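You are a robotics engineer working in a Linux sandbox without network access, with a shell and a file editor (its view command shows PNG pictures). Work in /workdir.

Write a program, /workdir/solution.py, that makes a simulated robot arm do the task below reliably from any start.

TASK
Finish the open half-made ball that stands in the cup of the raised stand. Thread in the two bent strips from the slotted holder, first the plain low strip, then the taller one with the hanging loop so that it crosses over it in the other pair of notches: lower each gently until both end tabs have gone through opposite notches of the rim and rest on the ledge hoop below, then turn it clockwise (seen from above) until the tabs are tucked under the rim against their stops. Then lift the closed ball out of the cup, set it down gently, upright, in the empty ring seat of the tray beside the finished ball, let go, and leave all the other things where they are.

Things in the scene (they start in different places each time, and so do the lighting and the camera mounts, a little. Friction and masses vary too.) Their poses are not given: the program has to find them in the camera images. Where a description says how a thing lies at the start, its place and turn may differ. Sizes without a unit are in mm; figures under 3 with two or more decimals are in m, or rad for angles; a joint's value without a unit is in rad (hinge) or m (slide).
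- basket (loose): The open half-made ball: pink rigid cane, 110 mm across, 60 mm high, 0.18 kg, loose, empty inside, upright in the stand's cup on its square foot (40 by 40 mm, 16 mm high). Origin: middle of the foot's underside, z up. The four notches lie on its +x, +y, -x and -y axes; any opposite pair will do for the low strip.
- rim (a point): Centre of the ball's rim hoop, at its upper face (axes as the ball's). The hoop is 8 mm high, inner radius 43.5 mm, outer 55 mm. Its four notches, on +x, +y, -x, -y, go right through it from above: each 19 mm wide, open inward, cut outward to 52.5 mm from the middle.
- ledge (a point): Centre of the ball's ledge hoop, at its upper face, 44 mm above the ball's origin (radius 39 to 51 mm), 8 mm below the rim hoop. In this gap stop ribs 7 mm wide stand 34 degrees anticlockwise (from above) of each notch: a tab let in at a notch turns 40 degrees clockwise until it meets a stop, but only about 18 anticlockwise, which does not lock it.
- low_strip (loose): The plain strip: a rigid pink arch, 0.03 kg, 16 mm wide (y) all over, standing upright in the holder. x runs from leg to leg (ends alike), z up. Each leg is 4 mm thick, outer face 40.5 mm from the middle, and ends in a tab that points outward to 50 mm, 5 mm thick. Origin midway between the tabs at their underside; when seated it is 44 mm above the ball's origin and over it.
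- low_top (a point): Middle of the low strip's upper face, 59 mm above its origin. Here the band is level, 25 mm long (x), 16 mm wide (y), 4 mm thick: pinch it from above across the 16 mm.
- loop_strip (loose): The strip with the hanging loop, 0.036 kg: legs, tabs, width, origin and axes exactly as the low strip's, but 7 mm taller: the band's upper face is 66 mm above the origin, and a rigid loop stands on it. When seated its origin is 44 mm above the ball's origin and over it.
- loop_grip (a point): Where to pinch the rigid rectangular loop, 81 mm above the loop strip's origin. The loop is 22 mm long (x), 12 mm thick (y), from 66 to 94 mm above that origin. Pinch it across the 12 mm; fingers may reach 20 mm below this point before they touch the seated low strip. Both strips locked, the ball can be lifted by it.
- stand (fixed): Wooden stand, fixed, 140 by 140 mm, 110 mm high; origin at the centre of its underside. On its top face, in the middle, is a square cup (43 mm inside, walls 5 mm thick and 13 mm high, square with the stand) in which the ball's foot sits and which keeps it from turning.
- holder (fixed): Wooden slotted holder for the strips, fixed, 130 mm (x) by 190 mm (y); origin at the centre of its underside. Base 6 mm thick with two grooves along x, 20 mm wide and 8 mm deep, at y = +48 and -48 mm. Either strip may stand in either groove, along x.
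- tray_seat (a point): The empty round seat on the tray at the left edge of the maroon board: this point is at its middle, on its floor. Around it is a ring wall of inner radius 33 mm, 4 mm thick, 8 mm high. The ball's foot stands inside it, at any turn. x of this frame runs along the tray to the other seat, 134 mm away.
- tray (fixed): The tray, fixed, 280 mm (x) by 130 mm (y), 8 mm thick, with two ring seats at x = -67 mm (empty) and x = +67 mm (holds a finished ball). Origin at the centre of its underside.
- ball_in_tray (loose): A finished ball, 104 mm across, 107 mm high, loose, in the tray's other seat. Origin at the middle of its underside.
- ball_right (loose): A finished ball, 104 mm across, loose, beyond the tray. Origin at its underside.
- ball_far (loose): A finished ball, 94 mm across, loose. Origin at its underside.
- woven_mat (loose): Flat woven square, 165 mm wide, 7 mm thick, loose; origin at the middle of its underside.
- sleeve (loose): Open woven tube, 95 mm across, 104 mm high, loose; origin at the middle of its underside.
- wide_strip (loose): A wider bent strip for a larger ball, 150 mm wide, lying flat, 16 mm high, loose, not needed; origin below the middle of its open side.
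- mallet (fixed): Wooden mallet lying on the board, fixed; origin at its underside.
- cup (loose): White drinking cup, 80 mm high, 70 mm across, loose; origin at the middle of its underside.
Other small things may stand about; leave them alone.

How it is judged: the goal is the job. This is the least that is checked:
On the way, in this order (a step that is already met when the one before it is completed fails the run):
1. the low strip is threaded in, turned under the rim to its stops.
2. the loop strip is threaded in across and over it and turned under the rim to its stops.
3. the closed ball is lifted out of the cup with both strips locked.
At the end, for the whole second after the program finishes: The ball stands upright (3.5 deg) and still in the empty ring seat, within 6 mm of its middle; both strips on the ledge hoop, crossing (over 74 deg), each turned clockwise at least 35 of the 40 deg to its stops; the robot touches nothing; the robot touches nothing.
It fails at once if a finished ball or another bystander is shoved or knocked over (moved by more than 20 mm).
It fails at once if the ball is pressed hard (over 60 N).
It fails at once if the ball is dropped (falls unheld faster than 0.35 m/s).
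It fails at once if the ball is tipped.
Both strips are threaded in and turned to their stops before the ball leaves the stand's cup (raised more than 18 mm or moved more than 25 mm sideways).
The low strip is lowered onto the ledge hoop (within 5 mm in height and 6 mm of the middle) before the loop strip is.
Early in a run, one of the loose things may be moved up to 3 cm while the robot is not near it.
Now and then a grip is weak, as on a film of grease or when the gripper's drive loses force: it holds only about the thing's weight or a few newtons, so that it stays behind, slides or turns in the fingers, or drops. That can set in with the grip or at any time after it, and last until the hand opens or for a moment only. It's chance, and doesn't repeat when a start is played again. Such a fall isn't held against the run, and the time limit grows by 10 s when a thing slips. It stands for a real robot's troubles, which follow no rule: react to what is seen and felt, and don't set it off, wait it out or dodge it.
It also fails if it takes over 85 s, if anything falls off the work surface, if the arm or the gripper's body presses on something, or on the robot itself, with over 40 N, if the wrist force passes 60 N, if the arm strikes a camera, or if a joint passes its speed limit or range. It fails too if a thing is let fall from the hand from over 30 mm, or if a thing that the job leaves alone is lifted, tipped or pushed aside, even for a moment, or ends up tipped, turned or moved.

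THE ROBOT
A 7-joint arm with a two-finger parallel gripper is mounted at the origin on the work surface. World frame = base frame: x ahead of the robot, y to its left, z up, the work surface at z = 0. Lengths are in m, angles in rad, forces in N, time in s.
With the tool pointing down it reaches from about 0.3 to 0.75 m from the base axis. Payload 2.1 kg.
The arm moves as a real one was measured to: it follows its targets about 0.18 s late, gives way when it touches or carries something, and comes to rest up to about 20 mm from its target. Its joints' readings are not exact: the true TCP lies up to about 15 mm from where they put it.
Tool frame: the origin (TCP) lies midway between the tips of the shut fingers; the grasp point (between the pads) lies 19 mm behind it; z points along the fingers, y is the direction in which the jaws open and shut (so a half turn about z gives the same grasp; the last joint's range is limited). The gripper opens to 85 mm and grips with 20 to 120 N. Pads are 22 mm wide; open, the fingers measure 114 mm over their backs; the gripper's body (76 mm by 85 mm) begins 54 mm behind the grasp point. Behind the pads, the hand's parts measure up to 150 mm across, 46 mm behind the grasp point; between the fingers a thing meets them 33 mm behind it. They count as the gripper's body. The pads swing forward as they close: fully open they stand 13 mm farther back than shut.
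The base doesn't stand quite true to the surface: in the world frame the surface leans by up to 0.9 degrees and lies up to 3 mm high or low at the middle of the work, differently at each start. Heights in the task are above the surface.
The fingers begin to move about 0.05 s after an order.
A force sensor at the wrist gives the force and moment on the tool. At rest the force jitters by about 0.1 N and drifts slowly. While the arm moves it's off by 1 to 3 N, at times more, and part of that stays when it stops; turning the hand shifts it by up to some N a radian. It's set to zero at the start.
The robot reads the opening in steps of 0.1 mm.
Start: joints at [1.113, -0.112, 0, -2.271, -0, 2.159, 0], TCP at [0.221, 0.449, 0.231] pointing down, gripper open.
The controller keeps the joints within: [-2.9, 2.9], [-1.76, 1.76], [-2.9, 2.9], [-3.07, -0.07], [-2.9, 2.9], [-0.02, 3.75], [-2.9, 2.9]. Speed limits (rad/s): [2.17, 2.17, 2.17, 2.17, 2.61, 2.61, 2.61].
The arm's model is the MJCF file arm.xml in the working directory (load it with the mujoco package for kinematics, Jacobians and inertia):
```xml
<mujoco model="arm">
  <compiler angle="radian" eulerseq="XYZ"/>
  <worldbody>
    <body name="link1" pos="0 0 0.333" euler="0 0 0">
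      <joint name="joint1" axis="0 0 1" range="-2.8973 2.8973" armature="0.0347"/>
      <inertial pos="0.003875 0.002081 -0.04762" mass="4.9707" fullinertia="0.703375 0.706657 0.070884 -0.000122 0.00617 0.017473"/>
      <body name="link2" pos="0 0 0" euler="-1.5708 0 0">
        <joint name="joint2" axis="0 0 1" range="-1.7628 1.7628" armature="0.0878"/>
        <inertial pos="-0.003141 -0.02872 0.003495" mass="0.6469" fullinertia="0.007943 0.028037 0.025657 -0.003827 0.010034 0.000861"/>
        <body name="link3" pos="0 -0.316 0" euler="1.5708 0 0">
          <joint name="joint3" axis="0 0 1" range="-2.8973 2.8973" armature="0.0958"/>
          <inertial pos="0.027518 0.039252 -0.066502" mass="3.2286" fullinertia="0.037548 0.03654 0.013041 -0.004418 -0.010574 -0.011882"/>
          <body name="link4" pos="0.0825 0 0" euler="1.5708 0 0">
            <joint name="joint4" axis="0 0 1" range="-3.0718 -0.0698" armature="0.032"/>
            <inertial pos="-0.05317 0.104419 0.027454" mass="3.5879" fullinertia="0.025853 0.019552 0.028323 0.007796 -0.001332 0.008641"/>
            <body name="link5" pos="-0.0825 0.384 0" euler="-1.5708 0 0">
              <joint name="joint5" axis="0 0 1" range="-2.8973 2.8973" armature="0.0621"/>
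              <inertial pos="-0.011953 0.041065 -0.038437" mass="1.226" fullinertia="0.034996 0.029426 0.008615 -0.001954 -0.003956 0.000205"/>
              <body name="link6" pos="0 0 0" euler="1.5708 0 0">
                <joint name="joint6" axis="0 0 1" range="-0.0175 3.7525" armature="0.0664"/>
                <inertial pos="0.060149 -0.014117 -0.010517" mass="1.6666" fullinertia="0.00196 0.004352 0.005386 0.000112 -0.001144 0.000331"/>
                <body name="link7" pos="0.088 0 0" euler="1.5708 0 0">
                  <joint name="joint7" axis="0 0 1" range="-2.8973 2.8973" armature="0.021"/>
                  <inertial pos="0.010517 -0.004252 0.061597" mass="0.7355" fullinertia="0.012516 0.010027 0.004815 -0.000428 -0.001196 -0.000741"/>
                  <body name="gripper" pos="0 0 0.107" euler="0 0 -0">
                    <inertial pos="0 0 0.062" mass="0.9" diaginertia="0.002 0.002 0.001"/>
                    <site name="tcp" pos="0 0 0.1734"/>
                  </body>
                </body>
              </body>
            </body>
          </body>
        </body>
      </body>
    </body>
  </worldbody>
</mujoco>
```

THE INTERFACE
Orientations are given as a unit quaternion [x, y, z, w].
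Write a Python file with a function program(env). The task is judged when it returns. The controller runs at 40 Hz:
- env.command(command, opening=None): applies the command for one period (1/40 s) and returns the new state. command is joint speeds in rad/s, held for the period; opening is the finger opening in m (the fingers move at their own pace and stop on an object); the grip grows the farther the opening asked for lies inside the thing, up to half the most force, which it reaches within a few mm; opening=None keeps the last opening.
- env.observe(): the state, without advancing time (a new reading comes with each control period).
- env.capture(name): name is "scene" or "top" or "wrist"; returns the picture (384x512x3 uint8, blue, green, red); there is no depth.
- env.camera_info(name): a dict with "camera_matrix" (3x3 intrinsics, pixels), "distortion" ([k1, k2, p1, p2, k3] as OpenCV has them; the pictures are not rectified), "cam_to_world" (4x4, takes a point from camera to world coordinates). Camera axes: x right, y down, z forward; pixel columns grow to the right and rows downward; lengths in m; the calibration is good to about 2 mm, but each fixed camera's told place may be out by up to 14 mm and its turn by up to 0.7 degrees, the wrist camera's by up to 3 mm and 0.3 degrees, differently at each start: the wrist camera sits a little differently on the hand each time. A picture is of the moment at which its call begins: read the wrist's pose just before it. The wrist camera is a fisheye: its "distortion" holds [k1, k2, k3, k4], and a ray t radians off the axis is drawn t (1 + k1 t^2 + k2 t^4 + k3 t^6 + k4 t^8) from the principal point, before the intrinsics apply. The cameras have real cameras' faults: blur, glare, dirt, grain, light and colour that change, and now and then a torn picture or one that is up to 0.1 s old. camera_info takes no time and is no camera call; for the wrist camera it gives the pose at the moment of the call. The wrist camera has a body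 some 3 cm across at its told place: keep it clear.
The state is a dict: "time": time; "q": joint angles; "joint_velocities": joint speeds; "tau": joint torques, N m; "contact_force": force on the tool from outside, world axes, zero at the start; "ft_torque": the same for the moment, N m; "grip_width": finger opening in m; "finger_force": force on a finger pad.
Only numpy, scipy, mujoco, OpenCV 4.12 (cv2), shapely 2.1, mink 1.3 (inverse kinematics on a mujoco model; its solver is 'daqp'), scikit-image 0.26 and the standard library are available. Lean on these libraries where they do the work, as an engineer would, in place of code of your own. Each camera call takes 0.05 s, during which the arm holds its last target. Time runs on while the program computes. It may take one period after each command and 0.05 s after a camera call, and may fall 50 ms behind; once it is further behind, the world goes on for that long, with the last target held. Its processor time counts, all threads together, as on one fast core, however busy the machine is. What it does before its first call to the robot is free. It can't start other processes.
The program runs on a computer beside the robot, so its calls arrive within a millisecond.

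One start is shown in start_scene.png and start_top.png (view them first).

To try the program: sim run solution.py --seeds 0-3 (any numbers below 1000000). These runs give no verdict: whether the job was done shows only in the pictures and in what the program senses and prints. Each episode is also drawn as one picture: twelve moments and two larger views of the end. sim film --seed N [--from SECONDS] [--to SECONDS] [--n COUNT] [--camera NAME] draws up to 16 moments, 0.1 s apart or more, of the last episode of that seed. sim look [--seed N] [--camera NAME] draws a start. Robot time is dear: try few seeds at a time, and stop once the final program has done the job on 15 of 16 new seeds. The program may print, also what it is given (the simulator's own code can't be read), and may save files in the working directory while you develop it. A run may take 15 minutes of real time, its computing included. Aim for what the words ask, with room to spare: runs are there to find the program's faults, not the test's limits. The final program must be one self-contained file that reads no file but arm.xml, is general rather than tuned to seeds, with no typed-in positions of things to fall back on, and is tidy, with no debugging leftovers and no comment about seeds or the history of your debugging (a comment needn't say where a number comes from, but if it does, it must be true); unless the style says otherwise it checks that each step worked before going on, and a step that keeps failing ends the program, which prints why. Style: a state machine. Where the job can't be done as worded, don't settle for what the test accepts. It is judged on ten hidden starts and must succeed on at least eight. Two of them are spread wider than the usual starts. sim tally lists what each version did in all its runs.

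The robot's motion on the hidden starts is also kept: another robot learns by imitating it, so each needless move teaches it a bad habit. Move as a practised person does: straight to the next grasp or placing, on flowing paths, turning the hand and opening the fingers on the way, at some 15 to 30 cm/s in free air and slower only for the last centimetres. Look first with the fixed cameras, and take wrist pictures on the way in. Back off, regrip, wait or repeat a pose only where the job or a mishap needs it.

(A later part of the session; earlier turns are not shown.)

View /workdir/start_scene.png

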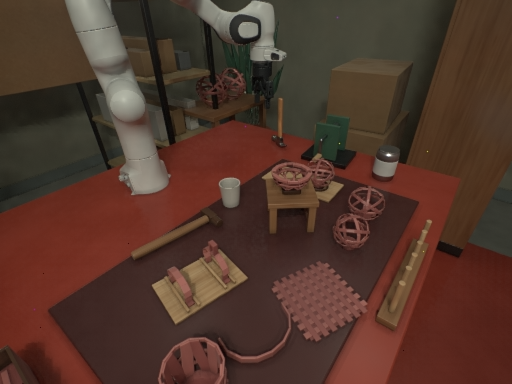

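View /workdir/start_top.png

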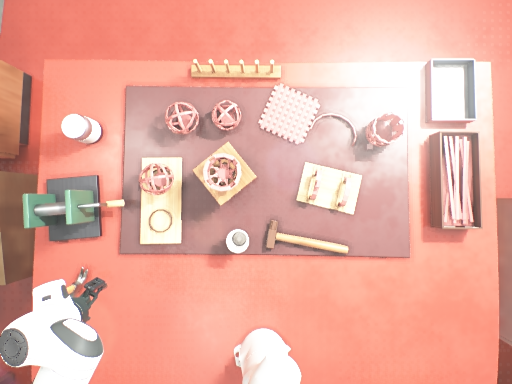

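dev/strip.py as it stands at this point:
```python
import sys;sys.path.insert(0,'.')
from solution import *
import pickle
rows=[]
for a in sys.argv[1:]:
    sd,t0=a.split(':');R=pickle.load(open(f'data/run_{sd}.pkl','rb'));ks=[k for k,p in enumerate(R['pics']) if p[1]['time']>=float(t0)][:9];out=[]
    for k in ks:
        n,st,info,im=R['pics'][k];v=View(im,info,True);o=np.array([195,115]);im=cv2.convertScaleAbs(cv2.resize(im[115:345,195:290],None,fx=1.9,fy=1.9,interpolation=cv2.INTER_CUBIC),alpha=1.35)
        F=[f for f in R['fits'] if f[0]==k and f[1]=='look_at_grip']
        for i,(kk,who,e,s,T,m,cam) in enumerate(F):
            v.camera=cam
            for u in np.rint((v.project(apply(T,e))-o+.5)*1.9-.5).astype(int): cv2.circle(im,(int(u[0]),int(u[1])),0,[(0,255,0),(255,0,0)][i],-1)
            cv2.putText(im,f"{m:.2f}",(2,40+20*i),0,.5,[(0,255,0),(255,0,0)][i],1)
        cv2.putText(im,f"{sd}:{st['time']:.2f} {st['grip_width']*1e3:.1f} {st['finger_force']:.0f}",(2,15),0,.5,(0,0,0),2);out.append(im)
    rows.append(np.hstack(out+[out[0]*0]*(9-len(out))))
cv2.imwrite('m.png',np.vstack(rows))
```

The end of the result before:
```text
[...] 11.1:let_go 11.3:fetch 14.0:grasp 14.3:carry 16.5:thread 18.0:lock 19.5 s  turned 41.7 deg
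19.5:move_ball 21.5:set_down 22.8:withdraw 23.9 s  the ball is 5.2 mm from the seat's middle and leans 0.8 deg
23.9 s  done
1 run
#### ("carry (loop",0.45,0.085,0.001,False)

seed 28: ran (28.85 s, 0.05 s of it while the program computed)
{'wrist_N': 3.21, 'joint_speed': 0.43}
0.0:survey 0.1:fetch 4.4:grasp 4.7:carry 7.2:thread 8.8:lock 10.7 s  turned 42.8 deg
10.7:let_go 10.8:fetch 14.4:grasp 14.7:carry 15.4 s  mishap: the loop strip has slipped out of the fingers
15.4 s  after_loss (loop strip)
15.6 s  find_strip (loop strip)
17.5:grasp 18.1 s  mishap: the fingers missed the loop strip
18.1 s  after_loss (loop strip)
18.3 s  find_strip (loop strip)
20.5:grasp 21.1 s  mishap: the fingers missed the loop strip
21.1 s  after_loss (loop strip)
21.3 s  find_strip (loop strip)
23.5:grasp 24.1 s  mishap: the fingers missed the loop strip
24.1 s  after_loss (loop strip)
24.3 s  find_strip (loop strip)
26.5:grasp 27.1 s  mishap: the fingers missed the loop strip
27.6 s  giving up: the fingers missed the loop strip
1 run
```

```bash
cd /workdir; python dev/show.py 25 f 13.2 19.3; python dev/show.py 25 s 17.0 17.8 2; python dev/show.py 25 s 18.8 19.4 2;  python dev/show.py 25 f 24.7 28; python dev/show.py 27 f 19.4 24; python dev/show.py 27 s 21.5 23 4; python dev/show.py 26 s 19.6 23.2 3; python dev/show.py 28 p 14.9 24; cp m.png m2.png; python dev/strip.py 25:14.4 25:15.9 25:25.8
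```

View /workdir/m.png

View /workdir/m2.png

```text
13.35 follow         n= 89 m=0.96 [ 502.16 -358.37   21.4    -1.09   -0.02   -1.03] hand [ 503. -307.  151.]
13.35 look_at_holder n=119 m=0.62 [ 501.78 -309.35   26.91   -0.99    0.02   -0.68] hand [ 503. -307.  151.]
13.55 follow         n= 88 m=0.96 [ 502.3  -358.06   21.57   -1.03   -0.17   -1.01] hand [ 503. -307.  131.]
13.55 look_at_holder n=131 m=0.65 [ 502.07 -309.1    26.91   -0.99   -0.07   -0.88] hand [ 503. -307.  131.]
14.57 look_at_grip   n= 97 m=0.50 [ -0.87   0.09 -69.88  -0.04  -0.05   0.05] hand [ 502. -307.  110.]
14.78 look_at_grip   n= 96 m=0.55 [ -0.93   0.07 -69.6   -0.01  -0.08   0.02] hand [ 501. -305.  156.]
14.97 look_at_grip   n= 97 m=0.49 [ -1.07   0.06 -69.48  -0.04  -0.04   0.01] hand [ 504. -285.  209.]
15.18 look_at_grip   n= 97 m=0.50 [ -1.02   0.03 -69.42  -0.16  -0.01   0.12] hand [ 509. -238.  261.]
15.38 look_at_grip   n= 97 m=0.48 [ -1.14   0.03 -69.16  -0.11   0.05   0.13] hand [ 513. -180.  304.]
15.38 follow         n=202 m=0.64 [529.03  27.39 170.    -1.46   0.68 -31.65] hand [ 513. -180.  304.]
15.57 look_at_grip   n= 96 m=0.55 [ -1.05  -0.01 -69.17  -0.2    0.13   0.19] hand [ 517. -124.  316.]
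15.57 follow         n=241 m=0.72 [530.31  28.94 169.63  -0.48   0.78 -31.71] hand [ 517. -124.  316.]
15.78 look_at_grip   n= 96 m=0.50 [ -1.76   0.03 -69.27  -0.22   0.08   0.19] hand [522. -69. 315.]
15.78 follow         n=259 m=0.76 [530.32  28.72 171.5   -1.43   0.57 -31.74] hand [522. -69. 315.]
15.97 look_at_grip   n= 96 m=0.47 [ -1.44  -0.08 -69.44  -0.23  -0.03   0.19] hand [526. -17. 313.]
15.97 follow         n=221 m=0.72 [530.75  29.2  171.42  -1.7   -0.06 -31.67] hand [526. -17. 313.]
16.18 look_at_grip   n= 96 m=0.52 [ -0.91   0.02 -69.4   -0.19   0.01   0.16] hand [529.  21. 314.]
16.18 follow         n=213 m=0.76 [530.65  28.93 171.75  -1.51  -0.08 -31.59] hand [529.  21. 314.]
16.38 look_at_grip   n= 96 m=0.56 [ -1.22   0.04 -69.36  -0.16   0.07   0.13] hand [529.  32. 306.]
16.38 follow         n=201 m=0.77 [530.92  28.94 171.02  -1.5   -0.15 -31.47] hand [529.  32. 306.]
16.52 look_at_grip   n= 96 m=0.61 [ -1.05   0.02 -69.32  -0.19   0.02   0.16] hand [533.  32. 292.]
16.52 follow         n=205 m=0.79 [530.61  29.22 171.2   -1.55  -0.17 -31.58] hand [533.  32. 292.]
16.68 look_at_grip   n= 96 m=0.63 [ -0.93  -0.29 -69.46  -0.37   0.03   0.23] hand [532.  31. 282.]
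16.68 follow         n=200 m=0.78 [530.66  29.35 171.26  -1.51  -0.19 -31.59] hand [532.  31. 282.]
16.82 look_at_grip   n= 96 m=0.51 [ -2.35   0.01 -69.57  -0.28   0.07   0.24] hand [532.  31. 278.]
16.82 look_at_grip   n= 91 m=0.54 [  0.49  -0.34 -73.57  -0.4   -0.68   0.33] hand [532.  31. 278.]
16.82 follow         n=197 m=0.77 [530.63  29.43 171.33  -1.51  -0.14 -31.53] hand [532.  31. 278.]
16.98 look_at_grip   n= 96 m=0.47 [ -2.31   0.03 -69.56  -0.3    0.     0.25] hand [531.  31. 273.]
16.98 look_at_grip   n= 91 m=0.53 [  0.22  -0.25 -72.7   -0.4   -0.86   0.32] hand [531.  31. 273.]
16.98 follow         n=194 m=0.80 [530.53  29.55 171.46  -1.52  -0.18 -31.52] hand [531.  31. 273.]
17.80 look_at_grip   n= 96 m=0.52 [ -0.4    0.01 -69.68  -0.16  -0.03   0.13] hand [531.  30. 269.]
17.80 look_at_grip   n= 91 m=0.49 [  0.27  -0.15 -71.73  -0.23  -1.1    0.2 ] hand [531.  30. 269.]
17.80 follow         n=194 m=0.78 [530.07  29.77 171.79  -0.42   0.29 -30.61] hand [531.  30. 269.]
18.00 look_at_grip   n= 96 m=0.49 [ -2.38   0.01 -69.54  -0.3    0.03   0.25] hand [531.  31. 280.]
18.00 look_at_grip   n= 91 m=0.55 [  0.45  -0.23 -73.11  -0.39  -0.8    0.32] hand [531.  31. 280.]
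18.00 follow         n=199 m=0.78 [530.29  29.3  171.28  -1.21  -0.   -30.75] hand [531.  31. 280.]
18.15 look_at_grip   n= 96 m=0.52 [ -2.28   0.   -69.68  -0.29  -0.01   0.23] hand [531.  31. 282.]
18.15 look_at_grip   n= 91 m=0.55 [  0.29  -0.26 -72.92  -0.42  -0.85   0.32] hand [531.  31. 282.]
18.15 follow         n=199 m=0.79 [530.3   29.52 171.79  -0.99   0.   -30.59] hand [531.  31. 282.]
18.30 look_at_grip   n= 96 m=0.46 [ -2.4    0.01 -69.53  -0.33   0.04   0.26] hand [531.  32. 282.]
18.30 look_at_grip   n= 91 m=0.49 [  0.33  -0.28 -72.9   -0.44  -0.86   0.32] hand [531.  32. 282.]
18.30 follow         n=199 m=0.81 [530.44  29.33 171.34  -1.43  -0.21 -30.74] hand [531.  32. 282.]
18.45 look_at_grip   n= 96 m=0.51 [ -2.26  -0.02 -69.66  -0.32  -0.01   0.24] hand [531.  32. 282.]
18.45 look_at_grip   n= 91 m=0.51 [  0.38  -0.27 -72.93  -0.42  -0.99   0.29] hand [531.  32. 282.]
18.45 follow         n=199 m=0.81 [530.35  29.4  171.45  -1.39  -0.13 -30.71] hand [531.  32. 282.]
18.60 look_at_grip   n= 96 m=0.51 [ -2.32  -0.01 -69.59  -0.3    0.02   0.23] hand [530.  31. 279.]
18.60 look_at_grip   n= 91 m=0.54 [  0.35  -0.3  -72.84  -0.42  -0.95   0.3 ] hand [530.  31. 279.]
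18.60 follow         n=196 m=0.82 [530.45  29.36 171.4   -1.52  -0.13 -30.79] hand [530.  31. 279.]
18.75 look_at_grip   n= 96 m=0.51 [ -2.33   0.02 -69.62  -0.34   0.02   0.26] hand [531.  31. 274.]
18.75 look_at_grip   n= 91 m=0.54 [  0.18  -0.24 -72.64  -0.42  -0.87   0.32] hand [531.  31. 274.]
18.75 follow         n=196 m=0.81 [530.53  29.53 170.44  -1.33  -0.19 -30.68] hand [531.  31. 274.]
17.07 [531.1  30.9 269.8 -31.8] [-0.1 -0.2  0.6 -0.  -0.1 -0.1] [ 0.   0.8 -0.2] [ 0.08  0.08 -0.02] 10.5 60.7
17.12 [531.2  31.  267.9 -31.8] [ 0.  -0.2  0.6 -0.  -0.1 -0.1] [-0.5  0.8 -0.2] [ 0.09  0.06 -0.  ] 10.5 60.7
17.18 [531.3  30.9 266.1 -31.8] [ 0.1 -0.2  0.5 -0.  -0.  -0.1] [-0.   0.4 -0.2] [ 0.1   0.07 -0.01] 10.5 60.7
17.23 [531.3  30.9 264.4 -31.8] [ 0.1 -0.2  0.2 -0.  -0.  -0.1] [-0.1  0.6 -0.3] [ 0.09  0.06 -0.  ] 10.5 60.7
17.27 [531.3  30.8 262.9 -31.8] [ 0.1 -0.3 -0.  -0.  -0.  -0.1] [ 0.3  0.4 -0.9] [ 0.08  0.07 -0.01] 10.5 60.7
17.32 [531.4  30.7 261.5 -31.8] [ 0.1 -0.3 -0.2 -0.   0.  -0.1] [-0.2  0.6 -0.4] [ 0.09  0.07 -0.01] 10.5 60.7
17.38 [531.6  30.7 260.4 -31.8] [ 0.4 -0.4 -0.  -0.  -0.  -0.1] [-0.1 -0.2  1.5] [-0.14 -0.04 -0.01] 10.5 61.1
17.43 [532.2  30.6 260.  -31.8] [ 1.  -0.4  0.8 -0.  -0.1 -0.1] [-0.1  0.   1.6] [-0.12 -0.01 -0.01] 10.5 61.1
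17.48 [532.4  30.5 259.7 -31.8] [ 1.2 -0.5  1.7 -0.  -0.2 -0.1] [-0.3  0.1  1.9] [-0.13 -0.02 -0.02] 10.5 61.1
17.52 [532.5  30.5 259.3 -31.8] [ 0.1 -0.  -0.4  0.  -0.  -0. ] [ 0.  -0.3  2.5] [-0.18 -0.14 -0.01] 10.5 61.1
17.57 [532.7  30.5 259.1 -31.8] [ 0.3 -0.  -0.6  0.  -0.1  0. ] [ 0.1 -0.5  1.3] [-0.17 -0.09 -0.01] 10.5 61.1
17.62 [532.8  30.5 260.  -31.8] [ 0.4 -0.  -0.1  0.  -0.1 -0. ] [-0.2  0.3 -0.5] [ 0.13  0.07 -0.01] 10.5 61.0
17.68 [532.2  30.5 261.8 -31.8] [-0.2 -0.1  0.  -0.  -0.1 -0. ] [ 0.1  0.2 -0.9] [0.09 0.1  0.01] 10.5 61.0
17.73 [531.5  30.4 264.5 -31.8] [-0.9 -0.2 -0.3 -0.   0.  -0. ] [-0.1  0.3 -0.6] [ 0.08  0.09 -0.01] 10.5 61.0
17.77 [531.   30.3 267.5 -31.8] [-1.3 -0.4 -0.6 -0.   0.1 -0. ] [ 0.2 -0.2 -0.8] [ 0.07  0.12 -0.01] 10.5 61.0
18.82 [531.6  31.4 270.6 -30.7] [ 0.6  0.1  0.3 -0.1  0.   0.1] [ 0.4  0.1 -0.3] [0.09 0.06 0.01] 10.5 61.0
18.88 [531.5  31.3 268.6 -30.7] [ 0.6  0.1  0.  -0.1  0.   0.1] [ 0.3  0.2 -0.7] [0.08 0.07 0.  ] 10.5 61.0
18.93 [531.4  31.3 266.7 -30.7] [ 0.5  0.1 -0.1 -0.1  0.   0.1] [-0.2  0.  -0.3] [0.1  0.07 0.  ] 10.5 61.0
18.98 [531.4  31.2 265.  -30.7] [ 0.4  0.1 -0.1 -0.1  0.   0.1] [ 0.   0.3 -0.6] [ 0.09  0.07 -0.01] 10.5 61.0
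19.02 [531.4  31.2 263.5 -30.7] [ 0.4  0.1 -0.1 -0.1  0.   0.1] [ 0.2 -0.1 -0.2] [0.08 0.06 0.01] 10.5 61.0
19.07 [531.4  31.2 262.1 -30.7] [ 0.4  0.1  0.  -0.1  0.   0.1] [-0.4 -0.2 -0.1] [ 0.09  0.07 -0.  ] 10.5 61.0
19.12 [531.3  31.1 260.9 -30.7] [ 0.3  0.1  0.2 -0.1 -0.   0.1] [-0.8 -0.1  0.8] [ 0.04  0.02 -0.01] 10.5 61.0
19.18 [531.7  31.1 260.2 -30.7] [ 0.7  0.1  0.8 -0.1 -0.1  0.1] [ 0.1 -0.3  1.8] [-0.15 -0.01 -0.02] 10.5 61.1
19.23 [532.   30.8 259.9 -30.8] [ 0.3 -0.2 -0.3  0.  -0.1 -0. ] [-0.2 -0.5  1.8] [-0.12 -0.01 -0.01] 10.5 61.1
19.27 [532.2  30.7 259.7 -30.8] [ 0.5 -0.4 -0.5  0.  -0.1 -0. ] [-0.3 -0.3  0.7] [-0.09 -0.   -0.  ] 10.5 61.1
19.32 [532.2  30.7 260.9 -30.8] [ 0.5 -0.4 -0.1  0.  -0.1 -0. ] [-0.1 -0.4 -0.7] [ 0.07  0.11 -0.01] 10.5 61.0
19.38 [531.6  31.1 264.4 -30.8] [-0.1 -0.1 -0.2  0.  -0.1 -0. ] [-0.5 -0.2 -2.2] [ 0.06  0.1  -0.01] 10.5 61.0
25.00 look_at_grip   n= 97 m=0.54 [ -0.63   0.04 -69.65  -0.09   0.02   0.06] hand [ 504. -309.  110.]
25.20 look_at_grip   n= 96 m=0.57 [ -0.7    0.14 -69.19  -0.05  -0.03   0.07] hand [ 504. -306.  155.]
25.40 look_at_grip   n= 98 m=0.52 [ -0.74   0.07 -69.07  -0.06  -0.03   0.02] hand [ 506. -286.  208.]
25.60 look_at_grip   n= 98 m=0.57 [ -0.38   0.11 -69.17  -0.12  -0.07   0.14] hand [ 511. -238.  260.]
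25.80 look_at_grip   n= 98 m=0.52 [ -0.11   0.11 -69.28  -0.11   0.05   0.15] hand [ 514. -180.  303.]
25.80 follow         n=200 m=0.72 [529.05  27.67 169.44  -1.49   0.73 -30.9 ] hand [ 514. -180.  303.]
26.00 look_at_grip   n= 92 m=0.51 [ -0.08   0.14 -69.31  -0.18   0.01   0.14] hand [ 518. -124.  315.]
26.00 follow         n=242 m=0.81 [530.07  28.64 169.55  -0.67   0.88 -30.85] hand [ 518. -124.  315.]
26.20 look_at_grip   n= 90 m=0.42 [ -0.45   0.03 -69.23  -0.22   0.     0.17] hand [523. -68. 314.]
26.20 follow         n=259 m=0.79 [530.11  28.51 171.4   -1.55   0.65 -30.91] hand [523. -68. 314.]
26.40 look_at_grip   n= 90 m=0.41 [ -1.19  -0.04 -69.39  -0.23  -0.08   0.19] hand [526. -14. 312.]
26.40 follow         n=212 m=0.76 [530.44  28.83 171.76  -1.72  -0.09 -30.82] hand [526. -14. 312.]
26.60 look_at_grip   n= 90 m=0.49 [ -0.96   0.05 -69.25  -0.24   0.06   0.19] hand [529.  22. 314.]
26.60 follow         n=214 m=0.80 [530.63  28.73 171.52  -1.43  -0.13 -30.73] hand [529.  22. 314.]
26.80 look_at_grip   n= 90 m=0.55 [ -0.76   0.07 -69.27  -0.24   0.05   0.17] hand [528.  32. 305.]
26.80 follow         n=201 m=0.78 [530.73  28.81 170.93  -1.49  -0.11 -30.67] hand [528.  32. 305.]
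26.95 look_at_grip   n= 90 m=0.53 [ -0.74   0.04 -69.03  -0.25   0.02   0.2 ] hand [533.  32. 291.]
26.95 follow         n=205 m=0.80 [530.53  29.06 170.98  -1.49  -0.06 -30.76] hand [533.  32. 291.]
27.10 look_at_grip   n= 90 m=0.53 [ -0.66  -0.01 -69.31  -0.28   0.     0.21] hand [531.  31. 278.]
27.10 follow         n=197 m=0.79 [530.44  29.39 171.53  -1.41  -0.15 -30.67] hand [531.  31. 278.]
27.25 look_at_grip   n= 90 m=0.57 [ -0.71  -0.09 -69.31  -0.31   0.01   0.21] hand [531.  31. 272.]
27.25 follow         n=195 m=0.81 [530.25  29.51 171.56  -1.4   -0.1  -30.71] hand [531.  31. 272.]
19.42 follow         n=170 m=0.83 [562.91  11.43 172.21  -0.5   -1.13 -47.12] hand [563.  12. 248.]
19.89 look           n=170 m=0.76 [  0.38  -0.9  -78.97   0.26   0.03  40.12] hand [563.  13. 266.]
20.09 look           n=169 m=0.74 [  0.32  -0.92 -78.76   0.42   0.02  40.09] hand [561.  22. 281.]
20.29 look           n=169 m=0.87 [ -0.3   -1.09 -77.84   0.54  -0.05  40.04] hand [555.  64. 286.]
20.49 look           n=169 m=0.87 [ -0.27  -1.08 -77.75   0.47   0.12  39.99] hand [547. 119. 286.]
20.49 follow         n=152 m=0.80 [533.67 270.03  27.96  -0.04  -2.13 -15.81] hand [547. 119. 286.]
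20.69 look           n=169 m=0.79 [ -0.12  -1.03 -77.89   0.46  -0.07  40.05] hand [540. 172. 287.]
20.69 follow         n=187 m=0.81 [533.91 271.21  29.52   0.89  -2.5  -15.9 ] hand [540. 172. 287.]
20.89 look           n=169 m=0.73 [ -0.08  -0.99 -78.01   0.51  -0.19  40.04] hand [534. 227. 288.]
20.89 follow         n=133 m=0.85 [533.93 272.44  26.71   0.68  -2.85 -16.02] hand [534. 227. 288.]
21.09 look           n=169 m=0.74 [  0.02  -0.92 -78.28   0.43  -0.19  40.11] hand [531. 267. 286.]
21.09 follow         n= 67 m=0.98 [533.91 283.    26.45  -0.15  -1.83 -15.94] hand [531. 267. 286.]
21.29 look           n=169 m=0.69 [  0.22  -1.02 -78.44   0.28  -0.03  40.05] hand [532. 274. 250.]
21.29 follow         n= 65 m=0.78 [535.4  277.11  28.78  -0.21  -1.77 -15.63] hand [532. 274. 250.]
23.77 follow         n= 80 m=0.96 [532.79 271.95  27.7   -0.    -1.89 -15.76] hand [531. 278. 207.]
23.77 follow         n=216 m=0.76 [533.67 276.19  72.04   0.59  -1.97 -46.7 ] hand [531. 278. 207.]
21.52 [532.7 277.9 198.7 -85.8] [ 1.7  0.2 -0.7  0.1  0.1 -0. ] [-0.3  0.7 -2.7] [0.21 0.06 0.  ] 10.6 59.1
21.62 [532.3 279.1 181.  -85.8] [ 0.7 -0.1 -0.4  0.   0.1 -0. ] [-1.2  0.1 -4. ] [ 0.17  0.08 -0.01] 10.6 59.1
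21.72 [532.2 279.2 173.1 -85.8] [ 0.3  0.  -0.   0.  -0.  -0. ] [-0.9  1.  -3. ] [0.22 0.07 0.  ] 10.6 59.1
21.82 [531.9 278.  170.6 -85.8] [-0.3  0.2  0.5  0.  -0.  -0.1] [-0.5  0.1 -2. ] [ 0.12  0.07 -0.  ] 10.6 59.1
21.92 [531.6 277.8 168.1 -85.8] [-0.7  0.1  1.   0.  -0.  -0.1] [-0.6 -0.1 -2.1] [ 0.12  0.09 -0.  ] 10.6 59.1
22.02 [531.9 277.9 165.  -85.8] [-0.5  0.2  0.9  0.  -0.  -0.1] [-0.6 -0.2 -2.4] [ 0.16  0.08 -0.01] 10.6 59.1
22.12 [532.3 278.  161.5 -85.8] [-0.1  0.3  0.4  0.  -0.  -0.1] [-1.   0.4 -1.9] [ 0.15  0.07 -0.  ] 10.6 59.1
22.22 [532.6 278.  157.9 -85.8] [ 0.1  0.4 -0.2  0.  -0.  -0.1] [-0.4  0.3 -2.1] [0.1  0.07 0.01] 10.6 59.1
22.32 [532.5 277.8 154.7 -85.8] [-0.   0.1 -0.4 -0.   0.  -0.1] [-0.3  0.1 -1.9] [ 0.12  0.08 -0.01] 10.6 59.1
22.42 [532.6 277.8 151.9 -85.8] [ 0.   0.1 -0.2 -0.   0.  -0.1] [-0.7 -0.1 -2.2] [0.1  0.08 0.01] 10.6 59.1
22.52 [532.7 277.8 149.7 -85.8] [ 0.   0.2  0.6  0.  -0.  -0.1] [-1.5  0.1 -0.6] [0.12 0.31 0.03] 10.6 59.4
22.62 [532.8 277.9 148.5 -85.8] [ 0.   0.3  2.4  0.  -0.1 -0.1] [-1.5  0.3 -0.1] [0.13 0.32 0.03] 10.6 59.4
22.72 [533.5 278.2 147.8 -85.8] [ 0.7  0.4 -0.3  0.1 -0.1  0. ] [-2.8 -0.   4.2] [0.06 0.79 0.04] 10.6 59.9
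22.82 [533.4 278.2 147.8 -85.8] [ 0.6  0.3  0.2  0.1 -0.1  0. ] [-3.1 -0.4  5.1] [-0.02  0.89  0.03] 10.6 60.1
22.92 [533.4 278.2 147.7 -85.8] [ 0.5  0.3  1.1  0.1 -0.1  0. ] [-0.3  0.6  0.1] [ 0.19 -0.02  0.01] 13.1 0.0
19.65 [ 576.2   88.9  241.6 -102.8] [-0.2  0.2 -0.  -0.   0.  -0.8] [-2.   1.5  0.9] [0.62 0.78 0.11] 10.6 58.7
19.73 [ 576.1   88.8  242.9 -101.7] [-0.3  0.2  0.6 -0.   0.   0.3] [-1.   0.  -2.8] [0.14 0.3  0.1 ] 10.6 58.5
19.80 [ 576.5   88.8  248.6 -101.6] [ 0.2  0.1  1.7  0.  -0.1  0.3] [-0.1 -0.3 -1.6] [ 0.17  0.06 -0.01] 12.5 0.0
19.88 [ 577.6   88.9  256.9 -101.7] [ 1.3  0.1  5.   0.  -0.4  0.3] [ 0.4 -1.1  0.4] [ 0.16 -0.01  0.  ] 12.5 0.0
19.95 [ 577.7   88.9  260.5 -101.7] [ 1.4  0.   5.9  0.1 -0.5  0.3] [-0.2  0.1  1.6] [ 0.19  0.13 -0.01] 10.5 34.4
20.02 [ 578.3   88.9  260.2 -101.7] [ 2.   0.1  7.4  0.1 -0.6  0.3] [-0.9 -0.3  8.1] [-0.    0.39  0.01] 9.4 58.8
20.10 [ 578.8   88.7  260.1 -101.8] [ 2.5 -0.1 10.6  0.1 -0.7  0.2] [-1.3  0.4 10.4] [0.26 0.48 0.01] 9.4 59.1
20.18 [ 579.4   88.7  260.  -101.8] [ 3.1  0.  13.8  0.1 -0.8  0.1] [-1.8 -0.4 14.1] [-0.06  0.76 -0.  ] 9.4 59.6
20.25 [ 580.3   88.7  260.  -101.9] [ 3.9 -0.  16.9  0.1 -1.   0.1] [-1.8 -0.8 15. ] [-0.07  0.81  0.03] 9.2 60.5
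20.32 [ 580.8   88.7  260.  -101.9] [ 4.4  0.  18.2  0.2 -1.1  0.1] [-2.6 -0.8 15.9] [-0.15  0.93  0.02] 9.2 60.7
20.40 [ 581.    88.7  259.9 -101.9] [ 4.6  0.1 18.2  0.2 -1.2  0.1] [-2.9 -1.1 18.2] [-0.21  1.    0.03] 9.2 61.0
20.48 [ 580.6   88.7  257.8 -101.9] [ 4.2  0.  16.2  0.2 -1.1  0. ] [-0.3 -0.2  4.5] [ 0.08 -0.12  0.02] 15.2 0.0
20.55 [ 578.1   88.5  245.1 -102. ] [ 1.7 -0.1  3.4  0.1 -0.4 -0. ] [-0.3 -0.3  1.1] [ 0.13  0.06 -0.  ] 26.4 0.0
20.62 [ 575.8   88.4  230.  -101.9] [ -0.6  -0.3 -11.7  -0.1   0.5   0. ] [ 1.2  1.8 -2.6] [ 0.24 -0.19  0.02] 35.6 0.0
20.70 [ 575.8   88.4  227.3 -101.9] [ -0.4  -0.3 -14.1  -0.1   0.6  -0.1] [-0.4  0.4 -0.1] [0.14 0.15 0.  ] 36.0 0.0
20.77 [ 574.9   88.2  228.8 -101.9] [ -1.   -0.5 -11.8  -0.1   0.5  -0.2] [0.1 0.2 0.1] [ 0.18 -0.02  0.  ] 36.0 0.0
20.85 [ 572.9   87.9  228.8 -101.6] [ -2.6  -0.9 -10.9  -0.2   0.6  -0.2] [ 0.2 -0.5  0.3] [ 0.14 -0.   -0.  ] 36.0 0.0
20.93 [ 571.3   87.7  228.2 -101.3] [ -3.8  -1.2 -10.8  -0.2   0.8  -0.1] [-0.1 -0.5  0.1] [ 0.05 -0.11  0.  ] 36.0 0.5
21.00 [ 571.4   87.8  228.7 -101.2] [ -3.7  -1.  -10.2  -0.2   0.7  -0. ] [-0.1 -0.3 -0.2] [0.11 0.01 0.01] 36.0 0.0
21.07 [ 571.8   88.3  229.6 -101.2] [-3.2 -0.5 -9.3 -0.2  0.6  0. ] [ 0.2  0.1 -0.3] [ 0.17 -0.01 -0.  ] 33.6 0.0
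21.15 [ 572.2   88.6  231.1 -101.1] [-2.8 -0.2 -7.8 -0.2  0.5  0. ] [ 0.2  0.6 -0.2] [ 0.19 -0.01 -0.  ] 22.8 0.0
21.23 [ 572.4   88.7  232.7 -101.2] [-2.6 -0.2 -6.2 -0.2  0.5  0. ] [-0.2  0.2 -0.7] [0.14 0.03 0.01] 13.5 58.1
21.30 [ 572.5   88.7  234.2 -101.1] [-2.5 -0.2 -4.7 -0.2  0.4  0. ] [-0.4  0.4 -0.4] [0.15 0.02 0.02] 13.4 58.5
21.38 [ 572.7   88.8  235.4 -101.1] [-2.3 -0.1 -3.6 -0.1  0.3  0. ] [-0.5  0.3 -2.8] [ 0.18  0.14 -0.  ] 13.4 58.5
21.45 [ 573.4   89.   238.3 -101.1] [-1.6  0.1 -2.3 -0.1  0.2  0.1] [-0.5 -0.1 -4.3] [0.16 0.05 0.  ] 13.4 47.7
21.52 [ 574.    89.5  245.3 -101.1] [-0.9  0.5 -1.  -0.   0.   0.1] [-1.3  0.1 -1.8] [ 0.12 -0.1   0.02] 11.8 4.5
21.60 [ 574.7   89.8  254.4 -101.1] [-0.2  0.7  1.7 -0.  -0.1  0.1] [-0.5 -0.5  0.6] [ 0.13  0.01 -0.  ] 11.9 2.5
21.68 [ 574.6   89.9  259.4 -101.1] [-0.2  0.7  3.3  0.  -0.2  0.1] [-0.2  0.2  1.8] [ 0.11  0.08 -0.01] 11.9 2.0
21.75 [ 574.8   89.8  257.8 -101.1] [-0.1  0.7  3.6  0.  -0.2  0.1] [-0.1 -0.3  0.7] [ 0.13  0.04 -0.  ] 11.9 2.1
21.82 [ 575.2   89.6  252.9 -101.1] [ 0.3  0.6  2.8  0.  -0.1  0.1] [0.4 0.5 0.2] [0.16 0.08 0.  ] 11.9 2.6
21.90 [ 575.7   89.4  247.5 -101.1] [ 0.7  0.4  1.4  0.  -0.   0. ] [-0.6  0.4  0.6] [ 0.17  0.13 -0.  ] 12.0 2.5
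21.98 [ 575.8   89.2  242.3 -101.1] [ 0.9  0.3  0.1 -0.   0.1  0. ] [-0.4  0.7  0. ] [0.17 0.18 0.  ] 12.0 2.4
22.05 [ 575.8   89.2  238.8 -101.1] [ 0.7  0.3 -0.7 -0.   0.1  0. ] [-0.3 -0.1 -0.5] [0.18 0.2  0.01] 12.0 2.0
22.12 [ 575.7   89.2  237.9 -101.1] [ 0.7  0.3 -1.  -0.   0.1  0. ] [-0.1 -0.   0.1] [0.19 0.17 0.  ] 12.0 2.0
22.20 [ 575.6   89.2  238.2 -101.1] [ 0.6  0.3 -0.7 -0.   0.1  0. ] [-0.2  0.1 -0.2] [0.19 0.14 0.  ] 12.0 1.5
22.27 [ 575.3   89.1  238.3 -101.1] [ 0.3  0.3 -0.6 -0.   0.1  0. ] [0.2 0.1 0.6] [ 0.16 -0.01  0.01] 21.6 0.0
22.35 [ 574.6   89.   237.5 -101.1] [-0.4  0.2 -1.4 -0.   0.2  0. ] [-0.   0.5 -0.3] [ 0.15  0.04 -0.01] 32.8 0.0
22.43 [ 574.4   89.   237.3 -101.1] [-0.6  0.1 -1.6 -0.   0.2  0. ] [0.1 0.4 0.2] [ 0.14  0.01 -0.02] 24.9 0.0
22.50 [ 574.4   89.   237.3 -101.1] [-0.6  0.1 -1.6 -0.   0.2  0. ] [ 0.6 -0.1  0. ] [ 0.07 -0.17 -0.02] 13.8 3.6
22.57 [ 574.5   89.   237.7 -101.1] [-0.5  0.2 -1.2 -0.   0.1  0. ] [ 0.1  0.  -0.4] [ 0.13 -0.02 -0.01] 10.9 58.6
22.65 [ 574.6   89.   237.7 -101.1] [-0.5  0.2 -1.2 -0.   0.1  0. ] [ 0.1  0.1 -0.6] [ 0.16 -0.03 -0.  ] 10.9 58.6
22.73 [ 575.2   89.1  239.3 -101.1] [ 0.2  0.3 -0.3  0.  -0.   0. ] [-0.2 -0.1 -2.3] [0.15 0.07 0.  ] 10.9 58.5
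22.80 [ 575.7   89.1  244.8 -101.2] [ 0.7  0.2 -0.   0.  -0.2  0. ] [-0.7 -0.5 -3.1] [0.09 0.08 0.02] 10.9 59.0
22.88 [ 574.9   88.9  252.2 -101.2] [ 0.1 -0.2 -1.1  0.  -0.2  0. ] [-0.5 -0.1 -2.6] [ 0.22 -0.12  0.01] 10.9 59.1
22.95 [ 574.1   88.7  259.8 -101.2] [-0.7 -0.5 -2.  -0.  -0.1 -0. ] [ 0.1 -0.2 -2.9] [0.12 0.01 0.01] 10.9 59.1
23.07 [ 571.5   91.2  272.2 -101.1] [-1.9 -0.9 -2.4 -0.1  0.1  0.1] [ 0.4 -1.3 -1.4] [0.04 0.01 0.  ] 10.9 59.2
23.15 [ 568.7   97.3  275.8 -101.1] [-1.3 -1.4 -0.9 -0.   0.1  0.1] [ 0.5 -1.3 -2. ] [-0.11 -0.07  0.02] 10.9 59.1
```

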